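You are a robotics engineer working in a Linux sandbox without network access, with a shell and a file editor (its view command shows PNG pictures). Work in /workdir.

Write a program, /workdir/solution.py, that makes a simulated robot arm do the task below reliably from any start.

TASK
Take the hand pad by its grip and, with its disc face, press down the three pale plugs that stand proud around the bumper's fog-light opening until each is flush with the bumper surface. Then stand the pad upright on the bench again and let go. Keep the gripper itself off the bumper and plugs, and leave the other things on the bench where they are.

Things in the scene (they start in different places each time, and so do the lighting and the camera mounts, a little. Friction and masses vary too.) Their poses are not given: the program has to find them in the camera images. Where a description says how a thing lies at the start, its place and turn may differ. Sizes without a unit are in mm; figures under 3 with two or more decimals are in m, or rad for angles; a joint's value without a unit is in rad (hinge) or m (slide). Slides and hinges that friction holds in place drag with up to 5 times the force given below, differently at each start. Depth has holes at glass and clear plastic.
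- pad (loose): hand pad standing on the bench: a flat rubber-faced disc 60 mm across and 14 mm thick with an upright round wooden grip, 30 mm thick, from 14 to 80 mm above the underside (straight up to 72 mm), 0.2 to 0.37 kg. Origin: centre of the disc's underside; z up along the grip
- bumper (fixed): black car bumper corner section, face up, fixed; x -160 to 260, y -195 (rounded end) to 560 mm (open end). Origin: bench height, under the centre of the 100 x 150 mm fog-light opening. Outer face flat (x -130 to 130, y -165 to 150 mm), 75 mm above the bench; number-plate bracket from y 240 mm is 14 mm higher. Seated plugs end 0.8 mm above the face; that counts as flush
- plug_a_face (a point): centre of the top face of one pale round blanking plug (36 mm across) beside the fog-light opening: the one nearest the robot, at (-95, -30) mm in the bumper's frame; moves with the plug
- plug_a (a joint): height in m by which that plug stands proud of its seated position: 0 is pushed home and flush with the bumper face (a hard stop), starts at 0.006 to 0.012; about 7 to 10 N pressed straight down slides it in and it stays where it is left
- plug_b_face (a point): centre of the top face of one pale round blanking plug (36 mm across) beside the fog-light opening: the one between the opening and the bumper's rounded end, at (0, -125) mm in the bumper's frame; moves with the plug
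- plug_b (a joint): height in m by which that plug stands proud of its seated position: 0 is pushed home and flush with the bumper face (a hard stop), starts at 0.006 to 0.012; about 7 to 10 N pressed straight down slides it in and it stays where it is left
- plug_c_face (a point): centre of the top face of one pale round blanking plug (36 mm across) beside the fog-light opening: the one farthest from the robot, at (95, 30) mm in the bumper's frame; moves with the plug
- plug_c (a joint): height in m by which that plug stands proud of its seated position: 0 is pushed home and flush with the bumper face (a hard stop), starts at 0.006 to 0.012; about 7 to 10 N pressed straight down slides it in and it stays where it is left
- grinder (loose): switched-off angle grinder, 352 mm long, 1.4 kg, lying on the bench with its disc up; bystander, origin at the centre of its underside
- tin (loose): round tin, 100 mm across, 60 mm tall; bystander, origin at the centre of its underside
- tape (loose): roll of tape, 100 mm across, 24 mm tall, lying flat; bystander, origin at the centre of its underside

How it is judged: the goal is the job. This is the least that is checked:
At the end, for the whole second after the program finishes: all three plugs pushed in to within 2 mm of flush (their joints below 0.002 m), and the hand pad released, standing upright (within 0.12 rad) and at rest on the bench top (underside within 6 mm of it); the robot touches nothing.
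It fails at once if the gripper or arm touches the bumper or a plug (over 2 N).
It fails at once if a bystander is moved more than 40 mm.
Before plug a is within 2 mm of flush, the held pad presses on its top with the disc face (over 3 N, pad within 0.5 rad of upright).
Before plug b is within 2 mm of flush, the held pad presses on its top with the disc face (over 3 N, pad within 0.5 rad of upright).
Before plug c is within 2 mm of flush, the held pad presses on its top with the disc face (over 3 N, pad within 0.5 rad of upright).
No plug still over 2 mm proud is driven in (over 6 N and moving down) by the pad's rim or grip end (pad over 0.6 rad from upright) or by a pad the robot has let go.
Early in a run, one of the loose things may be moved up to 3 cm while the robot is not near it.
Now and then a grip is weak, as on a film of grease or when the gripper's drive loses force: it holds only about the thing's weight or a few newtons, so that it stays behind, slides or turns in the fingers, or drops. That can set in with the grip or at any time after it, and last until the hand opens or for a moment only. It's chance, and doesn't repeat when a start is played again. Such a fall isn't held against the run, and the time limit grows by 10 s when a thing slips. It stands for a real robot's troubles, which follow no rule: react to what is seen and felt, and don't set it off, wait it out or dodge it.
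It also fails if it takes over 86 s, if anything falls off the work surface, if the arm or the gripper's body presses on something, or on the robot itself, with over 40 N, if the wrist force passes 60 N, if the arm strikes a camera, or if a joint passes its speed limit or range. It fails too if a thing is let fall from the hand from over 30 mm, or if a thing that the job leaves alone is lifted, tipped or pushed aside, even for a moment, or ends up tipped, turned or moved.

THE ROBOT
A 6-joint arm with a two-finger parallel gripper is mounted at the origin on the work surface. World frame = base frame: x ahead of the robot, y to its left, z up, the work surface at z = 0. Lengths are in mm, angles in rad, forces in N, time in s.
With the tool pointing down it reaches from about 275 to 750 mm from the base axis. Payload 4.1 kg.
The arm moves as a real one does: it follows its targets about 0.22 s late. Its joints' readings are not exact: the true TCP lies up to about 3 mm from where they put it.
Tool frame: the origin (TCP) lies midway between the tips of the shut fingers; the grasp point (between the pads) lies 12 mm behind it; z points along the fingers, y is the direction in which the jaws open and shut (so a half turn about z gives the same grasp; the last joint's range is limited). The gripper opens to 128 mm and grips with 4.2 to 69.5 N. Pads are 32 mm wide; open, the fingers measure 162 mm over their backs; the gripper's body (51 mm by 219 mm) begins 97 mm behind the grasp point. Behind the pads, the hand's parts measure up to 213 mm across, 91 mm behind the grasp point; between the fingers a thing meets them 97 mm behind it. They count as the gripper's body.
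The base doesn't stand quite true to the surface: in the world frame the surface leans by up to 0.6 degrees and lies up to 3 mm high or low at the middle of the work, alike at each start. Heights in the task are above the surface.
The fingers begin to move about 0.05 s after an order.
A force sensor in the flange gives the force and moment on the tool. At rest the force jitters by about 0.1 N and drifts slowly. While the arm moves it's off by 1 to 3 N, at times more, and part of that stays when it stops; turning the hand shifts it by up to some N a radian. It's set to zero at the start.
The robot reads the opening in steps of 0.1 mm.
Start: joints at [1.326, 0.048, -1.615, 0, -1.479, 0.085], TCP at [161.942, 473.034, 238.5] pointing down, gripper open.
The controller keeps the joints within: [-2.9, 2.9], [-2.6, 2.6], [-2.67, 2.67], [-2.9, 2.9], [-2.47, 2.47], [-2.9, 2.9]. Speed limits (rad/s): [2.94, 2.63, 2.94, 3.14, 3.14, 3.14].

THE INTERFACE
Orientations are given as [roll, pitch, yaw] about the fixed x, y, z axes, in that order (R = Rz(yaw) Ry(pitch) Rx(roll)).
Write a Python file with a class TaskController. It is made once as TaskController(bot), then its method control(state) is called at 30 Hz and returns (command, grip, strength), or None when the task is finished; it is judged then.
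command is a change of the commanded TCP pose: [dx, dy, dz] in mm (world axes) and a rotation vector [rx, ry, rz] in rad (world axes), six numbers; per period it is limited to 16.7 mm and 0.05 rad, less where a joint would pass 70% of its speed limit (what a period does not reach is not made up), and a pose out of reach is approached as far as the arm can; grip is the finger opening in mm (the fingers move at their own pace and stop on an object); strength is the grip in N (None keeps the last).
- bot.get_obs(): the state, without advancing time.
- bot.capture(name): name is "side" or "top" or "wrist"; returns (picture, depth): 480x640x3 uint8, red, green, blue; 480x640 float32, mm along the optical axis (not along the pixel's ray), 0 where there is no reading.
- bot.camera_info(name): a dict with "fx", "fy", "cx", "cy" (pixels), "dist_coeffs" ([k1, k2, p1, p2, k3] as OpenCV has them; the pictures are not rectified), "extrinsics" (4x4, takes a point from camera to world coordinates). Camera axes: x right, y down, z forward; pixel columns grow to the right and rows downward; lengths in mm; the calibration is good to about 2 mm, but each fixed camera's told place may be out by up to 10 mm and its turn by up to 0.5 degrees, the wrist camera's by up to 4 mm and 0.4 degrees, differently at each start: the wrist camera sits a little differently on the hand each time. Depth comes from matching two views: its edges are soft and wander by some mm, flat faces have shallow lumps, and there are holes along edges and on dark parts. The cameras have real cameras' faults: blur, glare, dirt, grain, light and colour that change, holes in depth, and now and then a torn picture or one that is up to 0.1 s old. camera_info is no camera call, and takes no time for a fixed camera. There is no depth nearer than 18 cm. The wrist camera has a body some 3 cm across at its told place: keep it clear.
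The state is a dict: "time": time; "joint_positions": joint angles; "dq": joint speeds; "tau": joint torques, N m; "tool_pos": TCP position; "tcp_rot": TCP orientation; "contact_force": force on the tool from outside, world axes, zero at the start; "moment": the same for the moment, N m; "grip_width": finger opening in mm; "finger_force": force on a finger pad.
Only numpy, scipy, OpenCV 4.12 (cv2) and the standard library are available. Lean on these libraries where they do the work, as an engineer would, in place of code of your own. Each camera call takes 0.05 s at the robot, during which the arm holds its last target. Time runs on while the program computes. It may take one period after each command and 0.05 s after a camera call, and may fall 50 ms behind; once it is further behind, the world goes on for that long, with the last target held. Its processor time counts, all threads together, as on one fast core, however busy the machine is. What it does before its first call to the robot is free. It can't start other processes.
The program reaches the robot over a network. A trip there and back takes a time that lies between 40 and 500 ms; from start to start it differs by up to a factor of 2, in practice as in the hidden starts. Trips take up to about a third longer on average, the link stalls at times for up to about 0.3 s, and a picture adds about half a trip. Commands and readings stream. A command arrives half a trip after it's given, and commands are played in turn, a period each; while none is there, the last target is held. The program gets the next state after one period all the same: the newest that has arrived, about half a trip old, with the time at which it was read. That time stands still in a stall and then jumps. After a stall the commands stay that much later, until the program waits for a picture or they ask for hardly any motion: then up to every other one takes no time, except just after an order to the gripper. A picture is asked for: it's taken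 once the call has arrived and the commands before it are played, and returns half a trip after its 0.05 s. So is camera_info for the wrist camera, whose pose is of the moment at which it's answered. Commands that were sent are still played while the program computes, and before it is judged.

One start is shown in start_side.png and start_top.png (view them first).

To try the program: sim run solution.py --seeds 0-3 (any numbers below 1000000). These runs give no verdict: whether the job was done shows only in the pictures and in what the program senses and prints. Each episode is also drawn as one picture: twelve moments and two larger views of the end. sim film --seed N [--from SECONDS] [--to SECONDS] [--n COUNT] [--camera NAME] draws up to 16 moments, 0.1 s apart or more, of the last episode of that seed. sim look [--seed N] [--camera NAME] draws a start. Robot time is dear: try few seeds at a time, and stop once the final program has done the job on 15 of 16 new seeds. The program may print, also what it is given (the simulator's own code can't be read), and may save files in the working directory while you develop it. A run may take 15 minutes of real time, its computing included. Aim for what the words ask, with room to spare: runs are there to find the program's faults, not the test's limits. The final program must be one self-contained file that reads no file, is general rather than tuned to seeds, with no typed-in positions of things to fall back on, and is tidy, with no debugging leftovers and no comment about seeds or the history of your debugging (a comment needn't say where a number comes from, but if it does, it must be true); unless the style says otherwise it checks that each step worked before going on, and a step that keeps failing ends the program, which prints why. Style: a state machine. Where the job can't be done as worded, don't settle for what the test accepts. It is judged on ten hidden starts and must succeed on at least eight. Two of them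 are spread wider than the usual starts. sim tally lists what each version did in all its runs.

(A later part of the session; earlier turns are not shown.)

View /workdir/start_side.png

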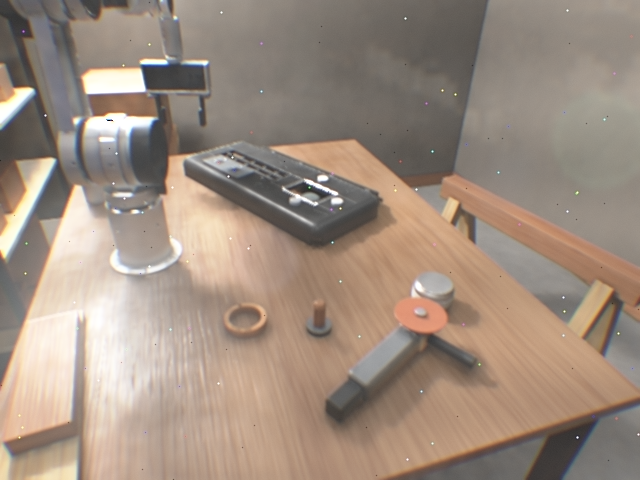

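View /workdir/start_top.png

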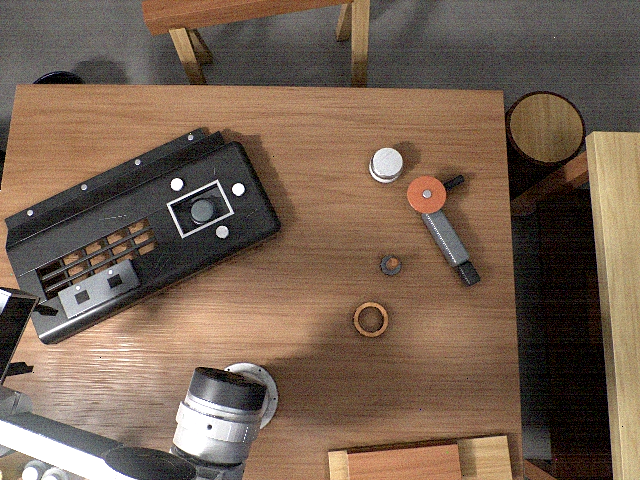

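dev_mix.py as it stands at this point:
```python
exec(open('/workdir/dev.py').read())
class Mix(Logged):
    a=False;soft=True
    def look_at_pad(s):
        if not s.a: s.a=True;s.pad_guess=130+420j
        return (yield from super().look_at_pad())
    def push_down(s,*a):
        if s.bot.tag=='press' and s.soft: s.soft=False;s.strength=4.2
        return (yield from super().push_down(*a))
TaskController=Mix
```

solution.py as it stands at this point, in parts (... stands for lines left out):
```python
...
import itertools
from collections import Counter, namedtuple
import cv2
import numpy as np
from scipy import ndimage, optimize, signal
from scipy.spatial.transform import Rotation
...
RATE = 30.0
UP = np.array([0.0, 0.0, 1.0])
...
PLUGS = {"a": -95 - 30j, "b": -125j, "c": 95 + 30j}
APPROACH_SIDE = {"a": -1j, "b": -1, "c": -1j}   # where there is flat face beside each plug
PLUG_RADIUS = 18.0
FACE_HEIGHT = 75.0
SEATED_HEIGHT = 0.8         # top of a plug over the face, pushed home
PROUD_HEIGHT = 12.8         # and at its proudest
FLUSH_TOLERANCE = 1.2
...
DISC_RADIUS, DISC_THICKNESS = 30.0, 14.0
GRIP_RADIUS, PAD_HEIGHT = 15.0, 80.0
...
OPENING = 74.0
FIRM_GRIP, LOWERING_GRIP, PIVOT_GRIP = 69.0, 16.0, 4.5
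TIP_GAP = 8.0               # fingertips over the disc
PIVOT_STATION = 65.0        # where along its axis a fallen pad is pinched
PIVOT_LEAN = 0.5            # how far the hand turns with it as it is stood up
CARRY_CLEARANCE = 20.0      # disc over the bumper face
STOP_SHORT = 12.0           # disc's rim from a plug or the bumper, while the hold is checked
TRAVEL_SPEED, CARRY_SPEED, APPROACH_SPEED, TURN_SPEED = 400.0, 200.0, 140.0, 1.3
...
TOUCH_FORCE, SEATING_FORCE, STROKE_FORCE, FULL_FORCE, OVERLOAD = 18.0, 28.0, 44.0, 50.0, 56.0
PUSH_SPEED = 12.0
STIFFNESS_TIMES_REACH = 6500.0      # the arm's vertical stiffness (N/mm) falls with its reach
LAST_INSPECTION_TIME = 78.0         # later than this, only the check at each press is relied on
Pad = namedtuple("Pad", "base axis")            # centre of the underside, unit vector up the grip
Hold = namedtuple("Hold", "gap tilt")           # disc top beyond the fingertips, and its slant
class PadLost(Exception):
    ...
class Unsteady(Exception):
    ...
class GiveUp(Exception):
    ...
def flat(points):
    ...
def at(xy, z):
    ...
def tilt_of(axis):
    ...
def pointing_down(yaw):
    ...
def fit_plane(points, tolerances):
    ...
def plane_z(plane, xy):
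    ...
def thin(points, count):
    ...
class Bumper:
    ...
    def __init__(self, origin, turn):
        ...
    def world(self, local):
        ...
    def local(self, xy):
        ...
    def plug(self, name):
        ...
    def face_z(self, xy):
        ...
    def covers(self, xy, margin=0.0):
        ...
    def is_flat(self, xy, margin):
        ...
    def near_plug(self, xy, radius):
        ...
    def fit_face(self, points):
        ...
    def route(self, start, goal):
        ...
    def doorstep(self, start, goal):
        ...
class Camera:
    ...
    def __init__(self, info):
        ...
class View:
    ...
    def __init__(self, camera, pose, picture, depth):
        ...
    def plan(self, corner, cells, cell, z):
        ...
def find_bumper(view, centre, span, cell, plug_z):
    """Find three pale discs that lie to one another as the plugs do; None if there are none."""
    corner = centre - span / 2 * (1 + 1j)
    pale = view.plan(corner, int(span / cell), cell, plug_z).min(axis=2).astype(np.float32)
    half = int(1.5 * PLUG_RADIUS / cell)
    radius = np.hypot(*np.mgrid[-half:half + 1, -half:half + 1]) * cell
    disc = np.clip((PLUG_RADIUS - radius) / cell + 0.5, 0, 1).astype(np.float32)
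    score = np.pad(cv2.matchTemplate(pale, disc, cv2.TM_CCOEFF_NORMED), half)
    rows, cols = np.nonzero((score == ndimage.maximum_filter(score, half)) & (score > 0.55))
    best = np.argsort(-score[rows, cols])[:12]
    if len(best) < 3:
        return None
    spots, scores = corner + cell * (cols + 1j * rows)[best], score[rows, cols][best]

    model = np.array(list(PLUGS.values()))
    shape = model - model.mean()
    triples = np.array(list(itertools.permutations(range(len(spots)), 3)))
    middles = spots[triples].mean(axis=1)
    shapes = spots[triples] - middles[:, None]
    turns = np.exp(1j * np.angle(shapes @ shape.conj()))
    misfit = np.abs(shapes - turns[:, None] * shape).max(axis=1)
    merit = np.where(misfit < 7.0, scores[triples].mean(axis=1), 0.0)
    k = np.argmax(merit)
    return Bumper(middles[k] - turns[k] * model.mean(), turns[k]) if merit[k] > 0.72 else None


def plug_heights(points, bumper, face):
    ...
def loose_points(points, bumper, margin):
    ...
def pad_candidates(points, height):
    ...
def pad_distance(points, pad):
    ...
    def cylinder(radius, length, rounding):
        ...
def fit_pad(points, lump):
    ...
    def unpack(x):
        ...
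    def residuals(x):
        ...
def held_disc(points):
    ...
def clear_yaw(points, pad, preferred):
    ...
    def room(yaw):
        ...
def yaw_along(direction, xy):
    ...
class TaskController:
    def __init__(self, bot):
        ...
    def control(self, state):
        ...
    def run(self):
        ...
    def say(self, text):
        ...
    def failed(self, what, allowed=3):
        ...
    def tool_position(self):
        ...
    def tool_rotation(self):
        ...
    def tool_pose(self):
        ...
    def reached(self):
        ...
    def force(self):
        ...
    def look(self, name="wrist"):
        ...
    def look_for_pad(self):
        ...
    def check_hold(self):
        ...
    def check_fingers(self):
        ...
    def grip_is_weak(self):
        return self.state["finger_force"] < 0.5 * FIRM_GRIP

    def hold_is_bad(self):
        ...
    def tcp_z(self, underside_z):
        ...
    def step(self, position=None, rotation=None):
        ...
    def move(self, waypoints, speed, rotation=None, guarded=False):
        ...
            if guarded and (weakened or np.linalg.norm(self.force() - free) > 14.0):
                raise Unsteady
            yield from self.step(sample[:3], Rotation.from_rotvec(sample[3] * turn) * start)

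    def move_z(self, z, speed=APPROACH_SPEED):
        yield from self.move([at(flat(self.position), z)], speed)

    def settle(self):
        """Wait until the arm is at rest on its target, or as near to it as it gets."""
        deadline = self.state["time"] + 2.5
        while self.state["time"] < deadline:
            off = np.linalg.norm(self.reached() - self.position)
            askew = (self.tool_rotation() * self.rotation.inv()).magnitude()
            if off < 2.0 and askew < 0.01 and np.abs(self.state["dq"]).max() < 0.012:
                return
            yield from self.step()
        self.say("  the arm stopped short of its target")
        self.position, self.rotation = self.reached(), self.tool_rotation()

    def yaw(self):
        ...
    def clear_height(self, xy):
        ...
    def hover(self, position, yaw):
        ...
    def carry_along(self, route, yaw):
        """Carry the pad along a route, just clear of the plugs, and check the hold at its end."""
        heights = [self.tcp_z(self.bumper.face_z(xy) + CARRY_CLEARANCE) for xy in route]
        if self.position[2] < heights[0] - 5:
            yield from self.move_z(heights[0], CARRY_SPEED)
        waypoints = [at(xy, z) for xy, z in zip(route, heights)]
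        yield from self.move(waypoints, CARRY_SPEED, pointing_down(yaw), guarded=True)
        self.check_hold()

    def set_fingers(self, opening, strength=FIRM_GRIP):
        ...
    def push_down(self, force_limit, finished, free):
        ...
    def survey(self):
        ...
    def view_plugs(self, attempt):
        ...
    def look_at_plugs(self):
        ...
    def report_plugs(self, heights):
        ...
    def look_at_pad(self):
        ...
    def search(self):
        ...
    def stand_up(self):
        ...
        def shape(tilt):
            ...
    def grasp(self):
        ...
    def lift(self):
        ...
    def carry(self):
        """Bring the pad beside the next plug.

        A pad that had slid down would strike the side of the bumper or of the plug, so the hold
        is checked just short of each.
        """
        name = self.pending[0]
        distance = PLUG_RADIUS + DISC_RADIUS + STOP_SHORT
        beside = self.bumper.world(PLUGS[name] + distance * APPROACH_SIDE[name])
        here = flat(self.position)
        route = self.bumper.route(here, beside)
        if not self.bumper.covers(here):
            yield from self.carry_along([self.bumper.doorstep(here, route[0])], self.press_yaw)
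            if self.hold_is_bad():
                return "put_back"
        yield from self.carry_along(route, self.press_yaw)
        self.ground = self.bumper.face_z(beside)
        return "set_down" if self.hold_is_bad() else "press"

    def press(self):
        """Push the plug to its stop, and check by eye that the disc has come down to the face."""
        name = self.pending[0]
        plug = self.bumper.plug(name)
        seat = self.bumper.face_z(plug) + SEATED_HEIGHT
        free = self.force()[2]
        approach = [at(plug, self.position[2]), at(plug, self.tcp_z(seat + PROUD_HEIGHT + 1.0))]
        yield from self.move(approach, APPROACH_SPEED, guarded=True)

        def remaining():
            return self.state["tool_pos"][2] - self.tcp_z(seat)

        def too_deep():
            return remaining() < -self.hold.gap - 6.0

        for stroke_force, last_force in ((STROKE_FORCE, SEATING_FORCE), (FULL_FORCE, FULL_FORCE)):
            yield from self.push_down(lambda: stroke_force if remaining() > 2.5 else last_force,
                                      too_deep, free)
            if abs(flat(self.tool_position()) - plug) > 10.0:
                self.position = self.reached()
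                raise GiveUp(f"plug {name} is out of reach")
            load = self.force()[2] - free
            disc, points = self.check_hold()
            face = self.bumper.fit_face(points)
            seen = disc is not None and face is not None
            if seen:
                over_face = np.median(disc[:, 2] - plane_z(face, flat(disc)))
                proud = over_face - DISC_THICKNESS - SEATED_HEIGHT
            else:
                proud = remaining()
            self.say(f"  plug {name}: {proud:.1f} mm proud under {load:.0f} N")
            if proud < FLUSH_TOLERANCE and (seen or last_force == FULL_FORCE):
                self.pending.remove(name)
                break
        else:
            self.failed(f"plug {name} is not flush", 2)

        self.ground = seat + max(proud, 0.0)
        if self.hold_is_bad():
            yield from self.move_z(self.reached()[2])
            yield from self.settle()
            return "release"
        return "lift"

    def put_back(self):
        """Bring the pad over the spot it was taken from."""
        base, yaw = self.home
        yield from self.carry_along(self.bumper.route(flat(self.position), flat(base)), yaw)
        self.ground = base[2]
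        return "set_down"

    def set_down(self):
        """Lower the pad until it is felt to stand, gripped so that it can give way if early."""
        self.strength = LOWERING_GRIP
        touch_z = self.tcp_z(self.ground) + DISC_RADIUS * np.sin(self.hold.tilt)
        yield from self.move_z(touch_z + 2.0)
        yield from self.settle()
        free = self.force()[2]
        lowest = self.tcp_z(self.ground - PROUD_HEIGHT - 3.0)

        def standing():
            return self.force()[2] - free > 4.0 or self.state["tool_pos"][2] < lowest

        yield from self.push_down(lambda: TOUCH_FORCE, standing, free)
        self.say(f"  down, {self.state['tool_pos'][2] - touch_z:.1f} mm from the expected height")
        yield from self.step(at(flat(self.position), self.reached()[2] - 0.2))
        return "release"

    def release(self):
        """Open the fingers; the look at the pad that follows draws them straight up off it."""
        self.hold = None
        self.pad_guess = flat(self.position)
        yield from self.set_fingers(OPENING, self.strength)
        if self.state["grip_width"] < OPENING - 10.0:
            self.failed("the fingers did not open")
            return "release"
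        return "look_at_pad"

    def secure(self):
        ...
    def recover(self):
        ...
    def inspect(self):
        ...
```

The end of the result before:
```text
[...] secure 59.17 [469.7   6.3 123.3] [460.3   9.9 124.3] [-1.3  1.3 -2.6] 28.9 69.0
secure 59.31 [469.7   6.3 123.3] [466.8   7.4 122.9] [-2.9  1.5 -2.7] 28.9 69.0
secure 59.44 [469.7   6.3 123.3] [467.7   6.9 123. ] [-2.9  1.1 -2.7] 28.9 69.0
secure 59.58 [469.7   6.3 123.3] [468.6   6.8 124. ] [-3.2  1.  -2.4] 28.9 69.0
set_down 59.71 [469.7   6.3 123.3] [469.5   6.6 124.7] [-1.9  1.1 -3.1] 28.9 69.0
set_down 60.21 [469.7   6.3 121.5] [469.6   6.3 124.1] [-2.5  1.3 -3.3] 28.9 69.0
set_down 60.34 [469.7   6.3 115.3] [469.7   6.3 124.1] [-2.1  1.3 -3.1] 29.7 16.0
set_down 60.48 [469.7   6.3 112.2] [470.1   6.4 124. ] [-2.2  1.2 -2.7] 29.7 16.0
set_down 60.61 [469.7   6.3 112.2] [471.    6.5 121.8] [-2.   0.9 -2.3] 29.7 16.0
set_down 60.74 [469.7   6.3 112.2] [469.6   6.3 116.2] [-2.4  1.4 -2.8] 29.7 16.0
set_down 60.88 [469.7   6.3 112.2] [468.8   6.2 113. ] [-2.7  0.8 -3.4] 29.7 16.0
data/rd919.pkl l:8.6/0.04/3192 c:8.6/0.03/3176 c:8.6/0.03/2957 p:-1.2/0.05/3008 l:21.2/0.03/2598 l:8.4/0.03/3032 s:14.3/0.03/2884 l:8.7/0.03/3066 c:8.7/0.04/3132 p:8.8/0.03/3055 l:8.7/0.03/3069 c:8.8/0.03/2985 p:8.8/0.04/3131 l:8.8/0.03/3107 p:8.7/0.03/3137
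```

```bash
cd /workdir; python3 - <<'E'
exec(open('ed.py').read())
between("    def set_down","    def release",'''    def set_down(self):
        """Lower the pad until it is felt to stand, unless it has slid down there already."""
        yield from self.settle()
        self.check_hold()
        self.strength = LOWERING_GRIP       # a pad that lands early gives way in the fingers
        free = self.force()[2]
        touch_z = self.tcp_z(self.ground) + DISC_RADIUS * np.sin(self.hold.tilt)

        def standing():
            return self.force()[2] - free > 5.0 or self.state["tool_pos"][2] < touch_z - 9.0

        if self.position[2] > touch_z + 2.0:
            yield from self.move_z(touch_z + 2.0)
            yield from self.settle(unless=standing)
            yield from self.push_down(lambda: TOUCH_FORCE, standing, free)
            yield from self.move_z(self.reached()[2] - 0.2)
        self.say(f"  down, {self.state['tool_pos'][2] - touch_z:.1f} mm from the expected height")
        return "release"

''')
rep("    def settle(self):","    def settle(self, unless=lambda: False):")
rep("""            if off < 2.0 and askew < 0.01 and np.abs(self.state["dq"]).max() < 0.012:
""","""            if unless() or (off < 2.0 and askew < 0.01 and np.abs(self.state["dq"]).max() < 0.012):
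""")
rep("0.5 * FIRM_GRIP","0.8 * FIRM_GRIP")
rep(", just clear of the plugs, and check the hold at its end.",", just clear of the plugs.")
rep("""guarded=True)
        self.check_hold()
""","""guarded=True)
""")
rep("""route[0])], self.press_yaw)
""","""route[0])], self.press_yaw)
            self.check_hold()
""")
rep("""        self.ground = self.bumper.face_z(beside)
""","""        self.ground = self.bumper.face_z(beside)
        self.check_hold()
""")
save()
E
python3 -m pyflakes solution.py 2>/dev/null; awk 'length>100{print FNR": "length}' solution.py
F='s  (lift|carry|press|grasp|survey|look_at_plugs|look_at_pad|put_back|set_down|release|inspect)$'
sim run dev_mix.py --seeds 16-16 | grep -vE "$F"; sim run solution.py --seeds 100-103 | grep -vE "$F"
```

```text
seed 16: ran (80.38 s, 0.24 s of it while the program computed)
  peaks (forces smoothed over 0.04 s; joint_speed as a share of its limit): {'wrist_N': 26.28, 'joint_speed': 0.5}
  printed:
    id 1295
      3.2 s    proud by a: 11.9 mm, b: 7.9 mm, c: 9.5 mm
      6.2 s    the pad is not where it was expected
      6.2 s  search
     13.5 s    pad at [ 470. -341.    5.], tilted 0.00 rad
     17.0 s    disc moved 13 mm and 0.03 rad in the fingers, which grip with 22 N
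     17.0 s    the grip did not hold
     17.4 s    down, -1.1 mm from the expected height
     19.6 s    pad at [ 470. -340.    5.], tilted 0.01 rad
     25.5 s    disc moved 4 mm and 0.02 rad in the fingers, which grip with 69 N
     25.5 s    the grip did not hold
     31.1 s    down, -1.1 mm from the expected height
     33.4 s    pad at [ 471. -341.    5.], tilted 0.00 rad
     50.1 s    plug a: -0.1 mm proud under 23 N
     50.1 s    disc moved -9 mm and 0.05 rad in the fingers, which grip with 11 N
     50.1 s    the grip did not hold
     52.9 s    pad at [417.  93.  81.], tilted 0.00 rad
     62.2 s    plug b: -0.3 mm proud under 27 N
     68.6 s    plug c: -0.0 mm proud under 25 N
     76.6 s    down, -1.3 mm from the expected height
     78.9 s    pad at [ 470. -341.    5.], tilted 0.01 rad
     78.9 s    proud by a: unseen, b: unseen, c: unseen
     78.9 s  DONE: the plugs are flush and the pad stands on the bench
seed 16 drawn, picture: /workdir/pics/film_28_16.png
1 run
seed 100: ran (46.68 s, 0.12 s of it while the program computed)
  peaks (forces smoothed over 0.04 s; joint_speed as a share of its limit): {'wrist_N': 25.46, 'joint_speed': 0.29}
  printed:
      3.1 s    proud by a: 12.0 mm, b: 11.8 mm, c: 8.5 mm
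      6.2 s    pad at [ 528. -397.    3.], tilted 0.01 rad
     19.4 s    plug a: -0.2 mm proud under 25 N
     26.2 s    plug b: -0.2 mm proud under 22 N
     31.9 s    plug c: -0.2 mm proud under 25 N
     40.2 s    down, -0.8 mm from the expected height
     42.4 s    pad at [ 529. -397.    3.], tilted 0.01 rad
     45.3 s    proud by a: -0.3 mm, b: -0.0 mm, c: 0.2 mm
     45.3 s  DONE: the plugs are flush and the pad stands on the bench
seed 101: ran (47.53 s, 0.12 s of it while the program computed)
  peaks (forces smoothed over 0.04 s; joint_speed as a share of its limit): {'wrist_N': 24.73, 'joint_speed': 0.3}
  printed:
      3.8 s    proud by a: 9.2 mm, b: 8.2 mm, c: 6.4 mm
      6.4 s    pad at [ 425. -190.    5.], tilted 0.01 rad
     18.7 s    plug a: -0.2 mm proud under 26 N
     25.5 s    plug b: -0.3 mm proud under 26 N
     32.3 s    plug c: -0.2 mm proud under 23 N
     41.1 s    down, -1.5 mm from the expected height
     43.6 s    pad at [ 425. -190.    5.], tilted 0.01 rad
     46.1 s    proud by a: 0.4 mm, b: 0.1 mm, c: -0.1 mm
     46.1 s  DONE: the plugs are flush and the pad stands on the bench
seed 102: ran (44.98 s, 0.17 s of it while the program computed)
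  peaks (forces smoothed over 0.04 s; joint_speed as a share of its limit): {'wrist_N': 26.97, 'joint_speed': 0.3}
  printed:
      3.1 s    proud by a: 11.4 mm, b: 6.7 mm, c: 9.6 mm
      5.8 s    pad at [ 493. -344.   -0.], tilted 0.01 rad
     18.7 s    plug a: -0.2 mm proud under 25 N
     24.6 s    plug b: -0.2 mm proud under 28 N
     30.9 s    plug c: -0.2 mm proud under 25 N
     38.8 s    down, -1.6 mm from the expected height
     41.0 s    pad at [ 493. -343.    0.], tilted 0.00 rad
     43.6 s    proud by a: -0.1 mm, b: -0.1 mm, c: -0.1 mm
     43.6 s  DONE: the plugs are flush and the pad stands on the bench
seed 103: ran (49.92 s, 0.06 s of it while the program computed)
  peaks (forces smoothed over 0.04 s; joint_speed as a share of its limit): {'wrist_N': 23.46, 'joint_speed': 0.32}
  printed:
      3.9 s    proud by a: 7.0 mm, b: 5.9 mm, c: 11.1 mm
      6.9 s    pad at [ 411. -488.    2.], tilted 0.00 rad
     20.3 s    plug a: -0.2 mm proud under 23 N
     27.5 s    plug b: -0.2 mm proud under 24 N
     34.6 s    plug c: -0.1 mm proud under 23 N
     43.1 s    down, -2.0 mm from the expected height
     45.7 s    pad at [ 411. -489.    2.], tilted 0.00 rad
     48.5 s    proud by a: 0.0 mm, b: -0.1 mm, c: -0.2 mm
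     48.5 s  DONE: the plugs are flush and the pad stands on the bench
seed 100 drawn, picture: /workdir/pics/film_32_100.png
seed 101 drawn, picture: /workdir/pics/film_32_101.png
seed 102 drawn, picture: /workdir/pics/film_32_102.png
seed 103 drawn, picture: /workdir/pics/film_32_103.png
4 run
```

```bash
cd /workdir; F='s  (lift|carry|press|grasp|survey|look_at_plugs|look_at_pad|put_back|set_down|release|inspect)$|printed:|drawn'
sim run solution.py --seeds 104-109 | grep -vE "$F"
```

```text
seed 104: ran (42.55 s, 0.11 s of it while the program computed)
  peaks (forces smoothed over 0.04 s; joint_speed as a share of its limit): {'wrist_N': 26.54, 'joint_speed': 0.31}
      3.4 s    proud by a: 9.6 mm, b: 7.5 mm, c: 10.0 mm
      5.8 s    pad at [ 523. -242.    5.], tilted 0.01 rad
     17.0 s    plug a: -0.3 mm proud under 26 N
     23.8 s    plug b: -0.2 mm proud under 26 N
     30.4 s    plug c: -0.1 mm proud under 23 N
     36.8 s    down, 2.7 mm from the expected height
     39.0 s    pad at [ 525. -241.    5.], tilted 0.01 rad
     41.2 s    proud by a: 0.1 mm, b: 0.3 mm, c: 0.1 mm
     41.2 s  DONE: the plugs are flush and the pad stands on the bench
seed 105: ran (43.86 s, 0.12 s of it while the program computed)
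  peaks (forces smoothed over 0.04 s; joint_speed as a share of its limit): {'wrist_N': 24.04, 'joint_speed': 0.28}
      3.3 s    proud by a: 10.4 mm, b: 9.3 mm, c: 10.9 mm
      5.9 s    pad at [ 444. -293.    3.], tilted 0.00 rad
     17.6 s    plug a: -0.1 mm proud under 24 N
     23.8 s    plug b: -0.2 mm proud under 23 N
     29.5 s    plug c: -0.4 mm proud under 24 N
     37.6 s    down, -0.7 mm from the expected height
     39.9 s    pad at [ 443. -296.    3.], tilted 0.01 rad
     42.5 s    proud by a: -0.0 mm, b: -0.1 mm, c: -0.0 mm
     42.5 s  DONE: the plugs are flush and the pad stands on the bench
seed 106: ran (48.88 s, 0.13 s of it while the program computed)
  peaks (forces smoothed over 0.04 s; joint_speed as a share of its limit): {'wrist_N': 24.19, 'joint_speed': 0.3}
      3.9 s    proud by a: 6.1 mm, b: 7.7 mm, c: 8.6 mm
      6.7 s    pad at [ 552. -278.    4.], tilted 0.01 rad
     20.1 s    plug a: -0.2 mm proud under 23 N
     27.1 s    plug b: -0.2 mm proud under 23 N
     34.2 s    plug c: -0.1 mm proud under 23 N
     42.5 s    down, -1.2 mm from the expected height
     45.0 s    pad at [ 553. -277.    4.], tilted 0.00 rad
     47.5 s    proud by a: -0.1 mm, b: 0.1 mm, c: -0.0 mm
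     47.5 s  DONE: the plugs are flush and the pad stands on the bench
seed 107: ran (52.08 s, 0.06 s of it while the program computed)
  peaks (forces smoothed over 0.04 s; joint_speed as a share of its limit): {'wrist_N': 25.73, 'joint_speed': 0.29}
      3.3 s    proud by a: 7.8 mm, b: 11.5 mm, c: 9.0 mm
      5.9 s    pad at [ 421. -371.    1.], tilted 0.01 rad
     19.0 s    plug a: -0.1 mm proud under 23 N
     19.0 s    disc moved -5 mm and 0.05 rad in the fingers, which grip with 78 N
     19.0 s    the grip did not hold
     21.6 s    pad at [543.  61.  77.], tilted 0.01 rad
     31.2 s    plug b: -0.2 mm proud under 22 N
     37.3 s    plug c: -0.1 mm proud under 26 N
     45.8 s    down, -0.7 mm from the expected height
     48.0 s    pad at [ 420. -371.    1.], tilted 0.00 rad
     50.7 s    proud by a: -0.1 mm, b: -0.0 mm, c: -0.0 mm
     50.7 s  DONE: the plugs are flush and the pad stands on the bench
seed 108: ran (48.25 s, 0.06 s of it while the program computed)
  peaks (forces smoothed over 0.04 s; joint_speed as a share of its limit): {'wrist_N': 30.67, 'joint_speed': 0.31}
      3.7 s    proud by a: 6.3 mm, b: 9.5 mm, c: 6.5 mm
      6.6 s    pad at [ 436. -423.    2.], tilted 0.00 rad
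     19.4 s    plug a: -0.3 mm proud under 24 N
     25.8 s    plug b: -0.3 mm proud under 32 N
     32.7 s    plug c: -0.1 mm proud under 22 N
     41.6 s    down, -2.5 mm from the expected height
     44.0 s    pad at [ 437. -423.    2.], tilted 0.01 rad
     46.9 s    proud by a: -0.1 mm, b: -0.1 mm, c: -0.1 mm
     46.9 s  DONE: the plugs are flush and the pad stands on the bench
seed 109: ran (65.98 s, 0.07 s of it while the program computed)
  peaks (forces smoothed over 0.04 s; joint_speed as a share of its limit): {'wrist_N': 25.73, 'joint_speed': 0.49}
      3.5 s    proud by a: 9.2 mm, b: 6.7 mm, c: 9.9 mm
      6.2 s    pad at [ 528. -297.    3.], tilted 0.01 rad
     25.4 s    plug a: -0.1 mm proud under 22 N
     25.4 s    disc moved -8 mm and 0.07 rad in the fingers, which grip with 72 N
     25.4 s    the grip did not hold
     28.6 s    pad at [460. 134.  80.], tilted 0.02 rad
     32.2 s    disc moved 13 mm and 0.03 rad in the fingers, which grip with 11 N
     32.2 s    the grip did not hold
     32.6 s    down, -0.6 mm from the expected height
     34.9 s    pad at [460. 132.  80.], tilted 0.01 rad
     44.7 s    plug b: -0.3 mm proud under 26 N
     51.7 s    plug c: -0.4 mm proud under 27 N
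     59.6 s    down, -1.3 mm from the expected height
     62.0 s    pad at [ 524. -298.    3.], tilted 0.01 rad
     64.6 s    proud by a: 0.1 mm, b: -0.2 mm, c: -0.0 mm
     64.6 s  DONE: the plugs are flush and the pad stands on the bench
6 run
```

```bash
cd /workdir; sim film --seed 104 --from 35.8 --to 37.8 --camera side --n 16
```

```text
picture: /workdir/pics/part_3_104.png
```

View /workdir/pics/part_3_104.png

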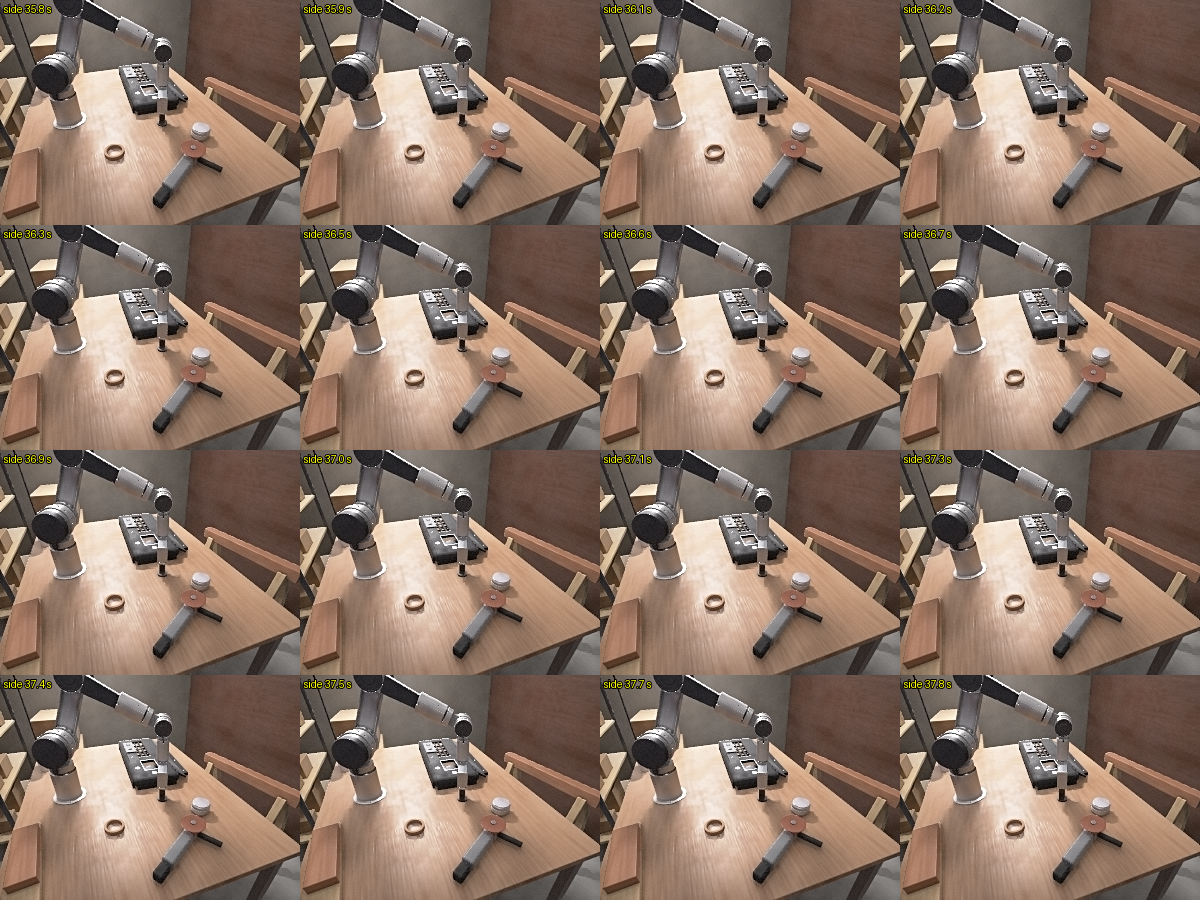

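```bash
cd /workdir; python3 - <<'E'
exec(open('ed.py').read())
between("        def standing():\n            return self.force()[2] - free > 5.0","        self.say(f\"  down,",'''        def landed_early():
            return self.force()[2] - free > 12.0

        def standing():
            return self.force()[2] - free > 4.0 or self.state["tool_pos"][2] < touch_z - 9.0

        if self.position[2] > touch_z + 2.0:
            yield from self.move_z(touch_z + 2.0)
            yield from self.settle(unless=landed_early)
            if not landed_early():
                free = self.force()[2]      # the reading shifts with every move
                yield from self.push_down(lambda: TOUCH_FORCE, standing, free)
            unloaded = min(self.reached()[2] - 0.2, self.position[2] + 4.0)
            yield from self.move_z(unloaded)
''')
save()
E
python3 - <<'E'
import pickle,glob,numpy as np,types
src=open('/workdir/solution.py').read().replace("    k = np.argmax(merit)\n","    k = np.argmax(merit);print(' %.2f/min %.2f/mis %.1f'%(merit[k],scores[triples[k]].min(),misfit[k]),end='')\n")
S=types.ModuleType('S');exec(src,S.__dict__)
for f in sorted(glob.glob('/workdir/data/r*.pkl')):
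  log,views,cams,X,(o,t,face)=pickle.load(open(f,'rb'))
  for n,tag,a,st in views:
    if tag not in('survey','look_at_plugs'):continue
    K,d,P=cams[n];C=S.Camera(dict(fx=K[0,0],fy=K[1,1],cx=K[0,2],cy=K[1,2],dist_coeffs=d,extrinsics=P))
    T=np.eye(4);T[:3,:3]=S.Rotation.from_euler('xyz',st['tcp_rot']).as_matrix();T[:3,3]=st['tool_pos']
    print(' ',n,end='')
    S.find_bumper(S.View(C,T@X,*a),o,400,1.,S.plane_z(face,o)+9) if n=='wrist' else S.find_bumper(S.View(C,P,*a),500+0j,1000,2.,84)
  print('  yaw %.2f'%np.angle(t),np.round(o))
E
F='s  (lift|carry|press|grasp|survey|look_at_plugs|look_at_pad|put_back|set_down|release|inspect)$|printed:|drawn'
sim run solution.py --seeds 200-203 | grep -vE "$F"
```

```text
  top 0.97/min 0.97/mis 2.2  wrist 0.98/min 0.97/mis 1.0  yaw -0.25 (562+52j)
  top 0.94/min 0.90/mis 0.8  wrist 0.95/min 0.91/mis 0.7  yaw 0.21 (504+141j)
  top 0.97/min 0.97/mis 2.2  wrist 0.98/min 0.97/mis 1.0  yaw -0.25 (562+52j)
  top 0.98/min 0.97/mis 0.8  wrist 0.94/min 0.93/mis 0.6  yaw -0.06 (549+204j)
  top 0.98/min 0.98/mis 0.5  wrist 0.98/min 0.96/mis 1.0  yaw -0.29 (516+132j)
  top 0.95/min 0.93/mis 0.7  wrist 0.97/min 0.96/mis 0.8  yaw -0.34 (519+113j)
  top 0.96/min 0.95/mis 1.5  wrist 0.97/min 0.96/mis 0.9  yaw -0.02 (523+102j)
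  top 0.97/min 0.97/mis 1.0  wrist 0.98/min 0.97/mis 1.1  yaw 0.51 (517+103j)
  top 0.97/min 0.97/mis 1.0  wrist 0.98/min 0.97/mis 0.9  yaw 0.51 (517+103j)
  top 0.93/min 0.86/mis 0.0  wrist 0.96/min 0.93/mis 0.8  yaw 0.01 (503+148j)
  top 0.97/min 0.96/mis 1.3  wrist 0.96/min 0.96/mis 0.6  yaw 0.07 (539-14j)
  top 0.97/min 0.97/mis 2.2  wrist 0.98/min 0.97/mis 1.0  yaw -0.25 (562+52j)
  top 0.97/min 0.95/mis 2.5  wrist 0.96/min 0.96/mis 0.7  yaw -0.08 (594+60j)
  top 0.93/min 0.89/mis 1.8  wrist 0.95/min 0.93/mis 1.0  yaw 0.10 (552+79j)
  top 0.98/min 0.97/mis 1.1  wrist 0.94/min 0.87/mis 1.0  yaw 0.03 (550+168j)
  top 0.98/min 0.97/mis 0.8  wrist 0.94/min 0.93/mis 0.6  yaw -0.06 (549+204j)
  top 0.94/min 0.90/mis 0.8  wrist 0.95/min 0.91/mis 0.7  yaw 0.21 (504+141j)
  top 0.92/min 0.88/mis 2.0  wrist 0.97/min 0.97/mis 0.7  yaw 0.17 (550+94j)
  top 0.95/min 0.90/mis 0.5  wrist 0.93/min 0.89/mis 0.7  yaw -0.29 (513+167j)
seed 200: ran (48.83 s, 0.12 s of it while the program computed)
  peaks (forces smoothed over 0.04 s; joint_speed as a share of its limit): {'wrist_N': 24.83, 'joint_speed': 0.29}
      3.4 s    proud by a: 6.3 mm, b: unseen, c: 11.0 mm
      6.5 s    pad at [ 529. -381.    2.], tilted 0.00 rad
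     19.8 s    plug a: -0.3 mm proud under 27 N
     26.3 s    plug b: -0.2 mm proud under 23 N
     33.4 s    plug c: -0.1 mm proud under 24 N
     42.1 s    down, -1.6 mm from the expected height
     44.5 s    pad at [ 530. -379.    2.], tilted 0.01 rad
     47.4 s    proud by a: 0.1 mm, b: -0.2 mm, c: -0.0 mm
     47.4 s  DONE: the plugs are flush and the pad stands on the bench
seed 201: ran (48.96 s, 0.07 s of it while the program computed)
  peaks (forces smoothed over 0.04 s; joint_speed as a share of its limit): {'wrist_N': 23.52, 'joint_speed': 0.3}
      3.7 s    proud by a: 10.9 mm, b: 6.2 mm, c: 7.1 mm
      6.5 s    pad at [ 563. -346.    2.], tilted 0.01 rad
     19.9 s    plug a: -0.3 mm proud under 22 N
     26.9 s    plug b: -0.2 mm proud under 23 N
     34.0 s    plug c: -0.2 mm proud under 23 N
     42.5 s    down, -2.2 mm from the expected height
     44.9 s    pad at [ 564. -346.    2.], tilted 0.01 rad
     47.5 s    proud by a: 0.1 mm, b: -0.1 mm, c: 0.1 mm
     47.5 s  DONE: the plugs are flush and the pad stands on the bench
seed 202: ran (44.47 s, 0.12 s of it while the program computed)
  peaks (forces smoothed over 0.04 s; joint_speed as a share of its limit): {'wrist_N': 24.46, 'joint_speed': 0.31}
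      3.2 s    proud by a: 6.8 mm, b: 9.9 mm, c: 10.2 mm
      5.9 s    pad at [ 451. -351.    2.], tilted 0.01 rad
     17.8 s    plug a: -0.2 mm proud under 26 N
     24.4 s    plug b: -0.2 mm proud under 23 N
     30.5 s    plug c: -0.1 mm proud under 23 N
     38.3 s    down, -1.1 mm from the expected height
     40.6 s    pad at [ 453. -350.    2.], tilted 0.01 rad
     43.1 s    proud by a: -0.2 mm, b: -0.3 mm, c: -0.1 mm
     43.1 s  DONE: the plugs are flush and the pad stands on the bench
seed 203: ran (47.56 s, 0.12 s of it while the program computed)
  peaks (forces smoothed over 0.04 s; joint_speed as a share of its limit): {'wrist_N': 23.64, 'joint_speed': 0.31}
      3.7 s    proud by a: 10.4 mm, b: 7.2 mm, c: 10.3 mm
      6.3 s    pad at [ 363. -309.   -1.], tilted 0.00 rad
     19.0 s    plug a: -0.2 mm proud under 24 N
     25.3 s    plug b: -0.2 mm proud under 23 N
     32.2 s    plug c: -0.1 mm proud under 23 N
     41.1 s    down, -1.6 mm from the expected height
     43.6 s    pad at [ 363. -310.   -1.], tilted 0.00 rad
     46.2 s    proud by a: -0.0 mm, b: -0.1 mm, c: 0.1 mm
     46.2 s  DONE: the plugs are flush and the pad stands on the bench
4 run
```

```bash
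cd /workdir; F='s  (lift|carry|press|grasp|survey|look_at_plugs|look_at_pad|put_back|set_down|release|inspect)$|printed:|drawn'
sim run solution.py --seeds 204-209 | grep -vE "$F"
```

```text
seed 204: ran (47.88 s, 0.06 s of it while the program computed)
  peaks (forces smoothed over 0.04 s; joint_speed as a share of its limit): {'wrist_N': 23.72, 'joint_speed': 0.3}
      3.4 s    proud by a: 8.7 mm, b: 9.3 mm, c: 10.1 mm
      6.3 s    pad at [ 431. -317.    0.], tilted 0.01 rad
     19.3 s    plug a: -0.1 mm proud under 25 N
     25.8 s    plug b: -0.2 mm proud under 23 N
     32.5 s    plug c: -0.3 mm proud under 23 N
     41.2 s    down, -0.6 mm from the expected height
     43.7 s    pad at [ 433. -316.    1.], tilted 0.01 rad
     46.5 s    proud by a: -0.3 mm, b: -0.2 mm, c: -0.1 mm
     46.5 s  DONE: the plugs are flush and the pad stands on the bench
seed 205: ran (44.75 s, 0.11 s of it while the program computed)
  peaks (forces smoothed over 0.04 s; joint_speed as a share of its limit): {'wrist_N': 31.28, 'joint_speed': 0.34}
      3.8 s    proud by a: 6.9 mm, b: 8.2 mm, c: 8.8 mm
      6.4 s    pad at [ 576. -373.    5.], tilted 0.00 rad
     18.4 s    plug a: -0.3 mm proud under 26 N
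     24.7 s    plug b: -0.3 mm proud under 31 N
     31.2 s    plug c: -0.2 mm proud under 23 N
     38.5 s    down, -2.0 mm from the expected height
     40.9 s    pad at [ 578. -372.    5.], tilted 0.00 rad
     43.4 s    proud by a: -0.1 mm, b: -0.3 mm, c: -0.1 mm
     43.4 s  DONE: the plugs are flush and the pad stands on the bench
seed 206: ran (45.4 s, 0.06 s of it while the program computed)
  peaks (forces smoothed over 0.04 s; joint_speed as a share of its limit): {'wrist_N': 25.16, 'joint_speed': 0.34}
      3.4 s    proud by a: 9.4 mm, b: 9.5 mm, c: 7.6 mm
      6.1 s    pad at [ 601. -361.    1.], tilted 0.01 rad
     18.8 s    plug a: -0.2 mm proud under 25 N
     25.5 s    plug b: -0.0 mm proud under 26 N
     31.7 s    plug c: -0.0 mm proud under 24 N
     39.3 s    down, -1.6 mm from the expected height
     41.7 s    pad at [ 602. -360.    1.], tilted 0.00 rad
     44.0 s    proud by a: -0.2 mm, b: -0.0 mm, c: -0.2 mm
     44.0 s  DONE: the plugs are flush and the pad stands on the bench
seed 207: ran (61.27 s, 0.06 s of it while the program computed)
  peaks (forces smoothed over 0.04 s; joint_speed as a share of its limit): {'wrist_N': 26.26, 'joint_speed': 0.32}
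      3.4 s    proud by a: 8.1 mm, b: 6.5 mm, c: 8.7 mm
      6.4 s    pad at [ 461. -460.    2.], tilted 0.00 rad
     13.1 s    disc moved 0 mm and 0.06 rad in the fingers, which grip with 47 N
     13.1 s    the grip did not hold
     19.1 s    down, -0.5 mm from the expected height
     21.4 s    pad at [ 463. -458.    2.], tilted 0.00 rad
     33.8 s    plug a: -0.2 mm proud under 24 N
     40.0 s    plug b: -0.2 mm proud under 26 N
     46.2 s    plug c: -0.2 mm proud under 25 N
     54.7 s    down, -1.2 mm from the expected height
     57.1 s    pad at [ 463. -459.    2.], tilted 0.01 rad
     59.9 s    proud by a: -0.0 mm, b: -0.3 mm, c: -0.1 mm
     59.9 s  DONE: the plugs are flush and the pad stands on the bench
seed 208: ran (54.28 s, 0.07 s of it while the program computed)
  peaks (forces smoothed over 0.04 s; joint_speed as a share of its limit): {'wrist_N': 31.88, 'joint_speed': 0.37}
      3.2 s    proud by a: 6.1 mm, b: 11.7 mm, c: 9.8 mm
      5.8 s    pad at [ 451. -313.    6.], tilted 0.01 rad
     22.1 s    plug a: -0.1 mm proud under 23 N
     22.1 s    disc moved -10 mm and 0.07 rad in the fingers, which grip with 76 N
     22.1 s    the grip did not hold
     24.8 s    pad at [446.  86.  82.], tilted 0.01 rad
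     34.1 s    plug b: -0.4 mm proud under 24 N
     39.9 s    plug c: -0.2 mm proud under 31 N
     48.1 s    down, -1.6 mm from the expected height
     50.4 s    pad at [ 450. -314.    6.], tilted 0.01 rad
     52.9 s    proud by a: -0.0 mm, b: 0.0 mm, c: -0.0 mm
     52.9 s  DONE: the plugs are flush and the pad stands on the bench
seed 209: ran (49.49 s, 0.05 s of it while the program computed)
  peaks (forces smoothed over 0.04 s; joint_speed as a share of its limit): {'wrist_N': 24.69, 'joint_speed': 0.3}
      3.4 s    proud by a: 6.9 mm, b: 9.2 mm, c: 7.4 mm
      5.8 s    pad at [ 498. -255.    3.], tilted 0.01 rad
     19.5 s    plug a: -0.0 mm proud under 24 N
     19.5 s    disc moved -8 mm and 0.06 rad in the fingers, which grip with 76 N
     19.5 s    the grip did not hold
     22.2 s    pad at [506. 100.  80.], tilted 0.00 rad
     30.8 s    plug b: -0.2 mm proud under 25 N
     36.5 s    plug c: -0.1 mm proud under 25 N
     43.6 s    down, -0.3 mm from the expected height
     45.9 s    pad at [ 499. -254.    4.], tilted 0.01 rad
     48.1 s    proud by a: -0.1 mm, b: 0.0 mm, c: -0.0 mm
     48.1 s  DONE: the plugs are flush and the pad stands on the bench
6 run
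```

```bash
cd /workdir; F='s  (lift|carry|press|grasp|survey|look_at_plugs|look_at_pad|put_back|set_down|release|inspect)$|printed:|drawn'
sim run solution.py --seeds 210-215 | grep -vE "$F"; ls pics | grep _21; sim tally
```

```text
seed 210: ran (43.2 s, 0.11 s of it while the program computed)
  peaks (forces smoothed over 0.04 s; joint_speed as a share of its limit): {'wrist_N': 22.86, 'joint_speed': 0.3}
      3.4 s    proud by a: 11.8 mm, b: 9.1 mm, c: 7.1 mm
      5.9 s    pad at [ 527. -215.    2.], tilted 0.01 rad
     17.8 s    plug a: -0.2 mm proud under 23 N
     24.0 s    plug b: -0.1 mm proud under 25 N
     30.0 s    plug c: -0.0 mm proud under 23 N
     37.3 s    down, -0.6 mm from the expected height
     39.5 s    pad at [ 526. -216.    2.], tilted 0.00 rad
     41.8 s    proud by a: -0.1 mm, b: 0.1 mm, c: -0.1 mm
     41.8 s  DONE: the plugs are flush and the pad stands on the bench
seed 211: ran (41.72 s, 0.11 s of it while the program computed)
  peaks (forces smoothed over 0.04 s; joint_speed as a share of its limit): {'wrist_N': 25.26, 'joint_speed': 0.3}
      3.2 s    proud by a: 6.4 mm, b: 7.3 mm, c: 9.0 mm
      5.5 s    pad at [ 384. -177.    3.], tilted 0.01 rad
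     16.5 s    plug a: -0.3 mm proud under 27 N
     22.4 s    plug b: -0.3 mm proud under 26 N
     28.6 s    plug c: -0.4 mm proud under 23 N
     35.7 s    down, 2.0 mm from the expected height
     37.9 s    pad at [ 385. -176.    4.], tilted 0.01 rad
     40.4 s    proud by a: -0.1 mm, b: -0.1 mm, c: 0.1 mm
     40.4 s  DONE: the plugs are flush and the pad stands on the bench
seed 212: ran (42.33 s, 0.07 s of it while the program computed)
  peaks (forces smoothed over 0.04 s; joint_speed as a share of its limit): {'wrist_N': 23.31, 'joint_speed': 0.32}
      3.3 s    proud by a: 8.2 mm, b: 7.9 mm, c: 8.8 mm
      5.7 s    pad at [ 414. -290.    3.], tilted 0.01 rad
     17.2 s    plug a: -0.1 mm proud under 24 N
     23.1 s    plug b: -0.1 mm proud under 24 N
     29.0 s    plug c: -0.3 mm proud under 24 N
     36.5 s    down, -0.2 mm from the expected height
     38.7 s    pad at [ 416. -288.    3.], tilted 0.01 rad
     41.0 s    proud by a: -0.1 mm, b: -0.1 mm, c: 0.2 mm
     41.0 s  DONE: the plugs are flush and the pad stands on the bench
seed 213: ran (43.13 s, 0.06 s of it while the program computed)
  peaks (forces smoothed over 0.04 s; joint_speed as a share of its limit): {'wrist_N': 24.79, 'joint_speed': 0.32}
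      3.4 s    proud by a: 8.7 mm, b: 11.6 mm, c: 7.8 mm
      5.8 s    pad at [ 495. -353.    3.], tilted 0.00 rad
     16.9 s    plug a: -0.2 mm proud under 26 N
     24.3 s    plug b: -0.2 mm proud under 21 N
     30.1 s    plug c: -0.1 mm proud under 23 N
     37.4 s    down, -0.3 mm from the expected height
     39.6 s    pad at [ 496. -353.    3.], tilted 0.00 rad
     41.8 s    proud by a: -0.1 mm, b: 0.1 mm, c: 0.2 mm
     41.8 s  DONE: the plugs are flush and the pad stands on the bench
seed 214: ran (43.08 s, 0.06 s of it while the program computed)
  peaks (forces smoothed over 0.04 s; joint_speed as a share of its limit): {'wrist_N': 27.58, 'joint_speed': 0.34}
      3.5 s    proud by a: unseen, b: unseen, c: 10.6 mm
      6.0 s    pad at [ 551. -363.    2.], tilted 0.00 rad
     17.6 s    plug a: -0.2 mm proud under 28 N
     23.9 s    plug b: -0.2 mm proud under 24 N
     30.0 s    plug c: -0.2 mm proud under 24 N
     37.2 s    down, -1.6 mm from the expected height
     39.5 s    pad at [ 550. -364.    3.], tilted 0.00 rad
     41.7 s    proud by a: -0.1 mm, b: -0.3 mm, c: -0.2 mm
     41.7 s  DONE: the plugs are flush and the pad stands on the bench
seed 215: ran (48.34 s, 0.06 s of it while the program computed)
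  peaks (forces smoothed over 0.04 s; joint_speed as a share of its limit): {'wrist_N': 23.9, 'joint_speed': 0.34}
      4.0 s    proud by a: 10.5 mm, b: 6.2 mm, c: 9.3 mm
      6.6 s    pad at [ 440. -367.    2.], tilted 0.01 rad
     19.7 s    plug a: -0.3 mm proud under 23 N
     26.4 s    plug b: -0.3 mm proud under 22 N
     33.7 s    plug c: -0.1 mm proud under 23 N
     42.0 s    down, -1.4 mm from the expected height
     44.6 s    pad at [ 441. -366.    2.], tilted 0.00 rad
     46.9 s    proud by a: 0.1 mm, b: -0.3 mm, c: 0.1 mm
     46.9 s  DONE: the plugs are flush and the pad stands on the bench
6 run
film_54_210.png
film_54_211.png
film_54_212.png
film_54_213.png
film_54_214.png
film_54_215.png
versions 1-2: 3 runs
version 3, dev.py: 4 runs, on seeds 2-5; peak wrist force 41 N, highest fall 0 mm, largest shift of a thing to be left alone 0 mm
version 4, dev.py: 1 runs, on seeds 3; peak wrist force 42 N, highest fall 0 mm, largest shift of a thing to be left alone 0 mm
version 5, dev_lie.py: 1 runs, on seeds 4; peak wrist force 36 N, highest fall 3 mm, largest shift of a thing to be left alone 0 mm
version 6, dev_drop.py: 3 runs, on seeds 5; peak wrist force 62 N, highest fall 14 mm, largest shift of a thing to be left alone 0 mm
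version 7, dev_lie.py: 1 runs, on seeds 2; peak wrist force 9 N, highest fall 0 mm, largest shift of a thing to be left alone 0 mm
version 8, dev_lie.py: 1 runs, on seeds 2; peak wrist force 23 N, highest fall 92 mm, largest shift of a thing to be left alone 0 mm
version 9, dev_lie.py: 2 runs, on seeds 2-3; peak wrist force 9 N, highest fall 92 mm, largest shift of a thing to be left alone 0 mm
version 10, dev.py: 8 runs, on seeds 6-13; peak wrist force 27 N, highest fall 6 mm, largest shift of a thing to be left alone 0 mm
version 11, dev_drop2.py: 2 runs, on seeds 14-15; peak wrist force 30 N, highest fall 71 mm, largest shift of a thing to be left alone 0 mm
version 12, dev_mix.py: 2 runs, on seeds 16; peak wrist force 34 N, highest fall 0 mm, largest shift of a thing to be left alone 0 mm
version 13, solution.py: 10 runs, on seeds 100-109; peak wrist force 31 N, highest fall 0 mm, largest shift of a thing to be left alone 0 mm
version 14, solution.py as it stands: 16 runs, on seeds 200-215; peak wrist force 32 N, highest fall 0 mm, largest shift of a thing to be left alone 0 mm
```

View /workdir/pics/film_54_211.png

```bash
cd /workdir; mkdir -p dev && mv dev*.py ed.py off*.py perc.py pl.py probe.py v.py v2.py d.png m.png data dev/ ; rm -rf __pycache__; ls; sed -n 1,80p solution.py; grep -nE "seed|open\(|pickle" solution.py
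```

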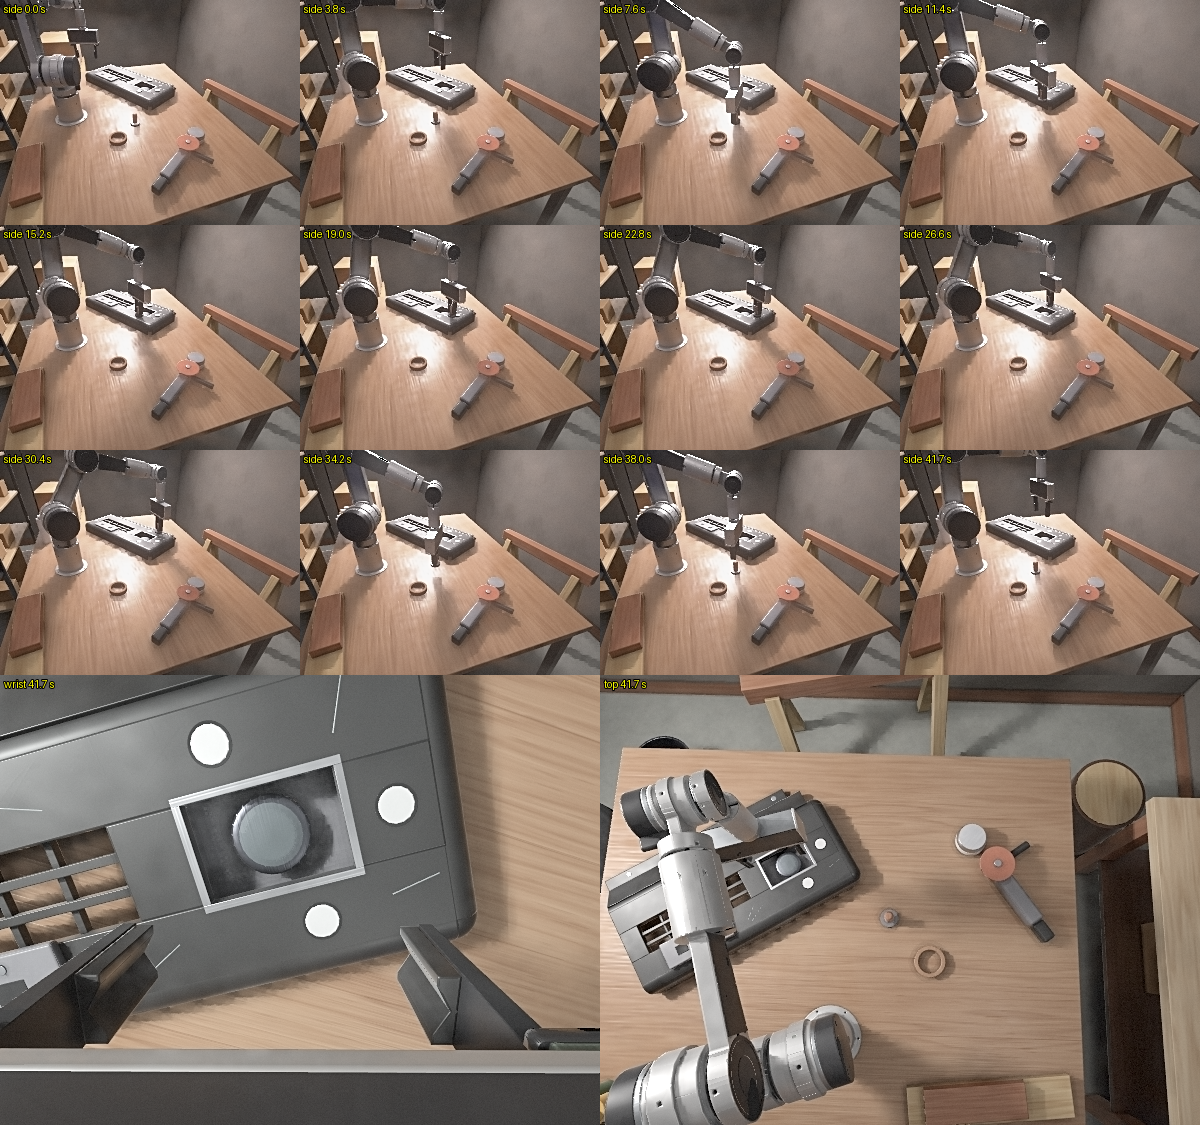

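```text
dev
pics
solution.py
start_side.png
start_top.png
"""Press three bumper plugs flush with a hand pad, then stand the pad back on the bench.

TaskController is a state machine. Each state is a generator method that yields one arm
command per period and returns the name of the next state:

    survey -> look_at_plugs -> look_at_pad -> grasp -> lift -> carry -> press
                                                        ^                 |
                                                        +-----------------+
    lift (no plug left) -> put_back -> set_down -> release -> look_at_pad -> inspect -> end

A pad that has slid in the fingers is set down and gripped anew (secure); one that is gone from
them is looked for (recover, search) and, if it has fallen over, stood up again (stand_up).
Lengths are in mm, angles in rad, forces in N.
"""
import itertools
from collections import Counter, namedtuple

import cv2
import numpy as np
from scipy import ndimage, optimize, signal
from scipy.spatial.transform import Rotation

cv2.setNumThreads(1)

RATE = 30.0
UP = np.array([0.0, 0.0, 1.0])

# The bumper, in its own frame. Points in a horizontal plane are complex numbers x + iy.
PLUGS = {"a": -95 - 30j, "b": -125j, "c": 95 + 30j}
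APPROACH_SIDE = {"a": -1j, "b": -1, "c": -1j}   # where there is flat face beside each plug
PLUG_RADIUS = 18.0
FACE_HEIGHT = 75.0
SEATED_HEIGHT = 0.8         # top of a plug over the face, pushed home
PROUD_HEIGHT = 12.8         # and at its proudest
FLUSH_TOLERANCE = 1.2

# The pad.
DISC_RADIUS, DISC_THICKNESS = 30.0, 14.0
GRIP_RADIUS, PAD_HEIGHT = 15.0, 80.0

# Holding it.
OPENING = 74.0
FIRM_GRIP, LOWERING_GRIP, PIVOT_GRIP = 69.0, 16.0, 4.5
TIP_GAP = 8.0               # fingertips over the disc
PIVOT_STATION = 65.0        # where along its axis a fallen pad is pinched
PIVOT_LEAN = 0.5            # how far the hand turns with it as it is stood up
CARRY_CLEARANCE = 20.0      # disc over the bumper face
STOP_SHORT = 12.0           # disc's rim from a plug or the bumper, while the hold is checked
TRAVEL_SPEED, CARRY_SPEED, APPROACH_SPEED, TURN_SPEED = 400.0, 200.0, 140.0, 1.3

# Pressing.
TOUCH_FORCE, SEATING_FORCE, STROKE_FORCE, FULL_FORCE, OVERLOAD = 18.0, 28.0, 44.0, 50.0, 56.0
PUSH_SPEED = 12.0
STIFFNESS_TIMES_REACH = 6500.0      # the arm's vertical stiffness (N/mm) falls with its reach
LAST_INSPECTION_TIME = 78.0         # later than this, only the check at each press is relied on

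Pad = namedtuple("Pad", "base axis")            # centre of the underside, unit vector up the grip
Hold = namedtuple("Hold", "gap tilt")           # disc top beyond the fingertips, and its slant


class PadLost(Exception):
    """The fingers have closed on nothing."""


class Unsteady(Exception):
    """While the pad is carried, the grip has gone weak or the pad has run into something."""


class GiveUp(Exception):
    """A step keeps failing."""


# ---------------------------------------------------------------------------------- geometry

def flat(points):
    """The x and y of points, as complex numbers."""
    return points[..., 0] + 1j * points[..., 1]


def at(xy, z):
```

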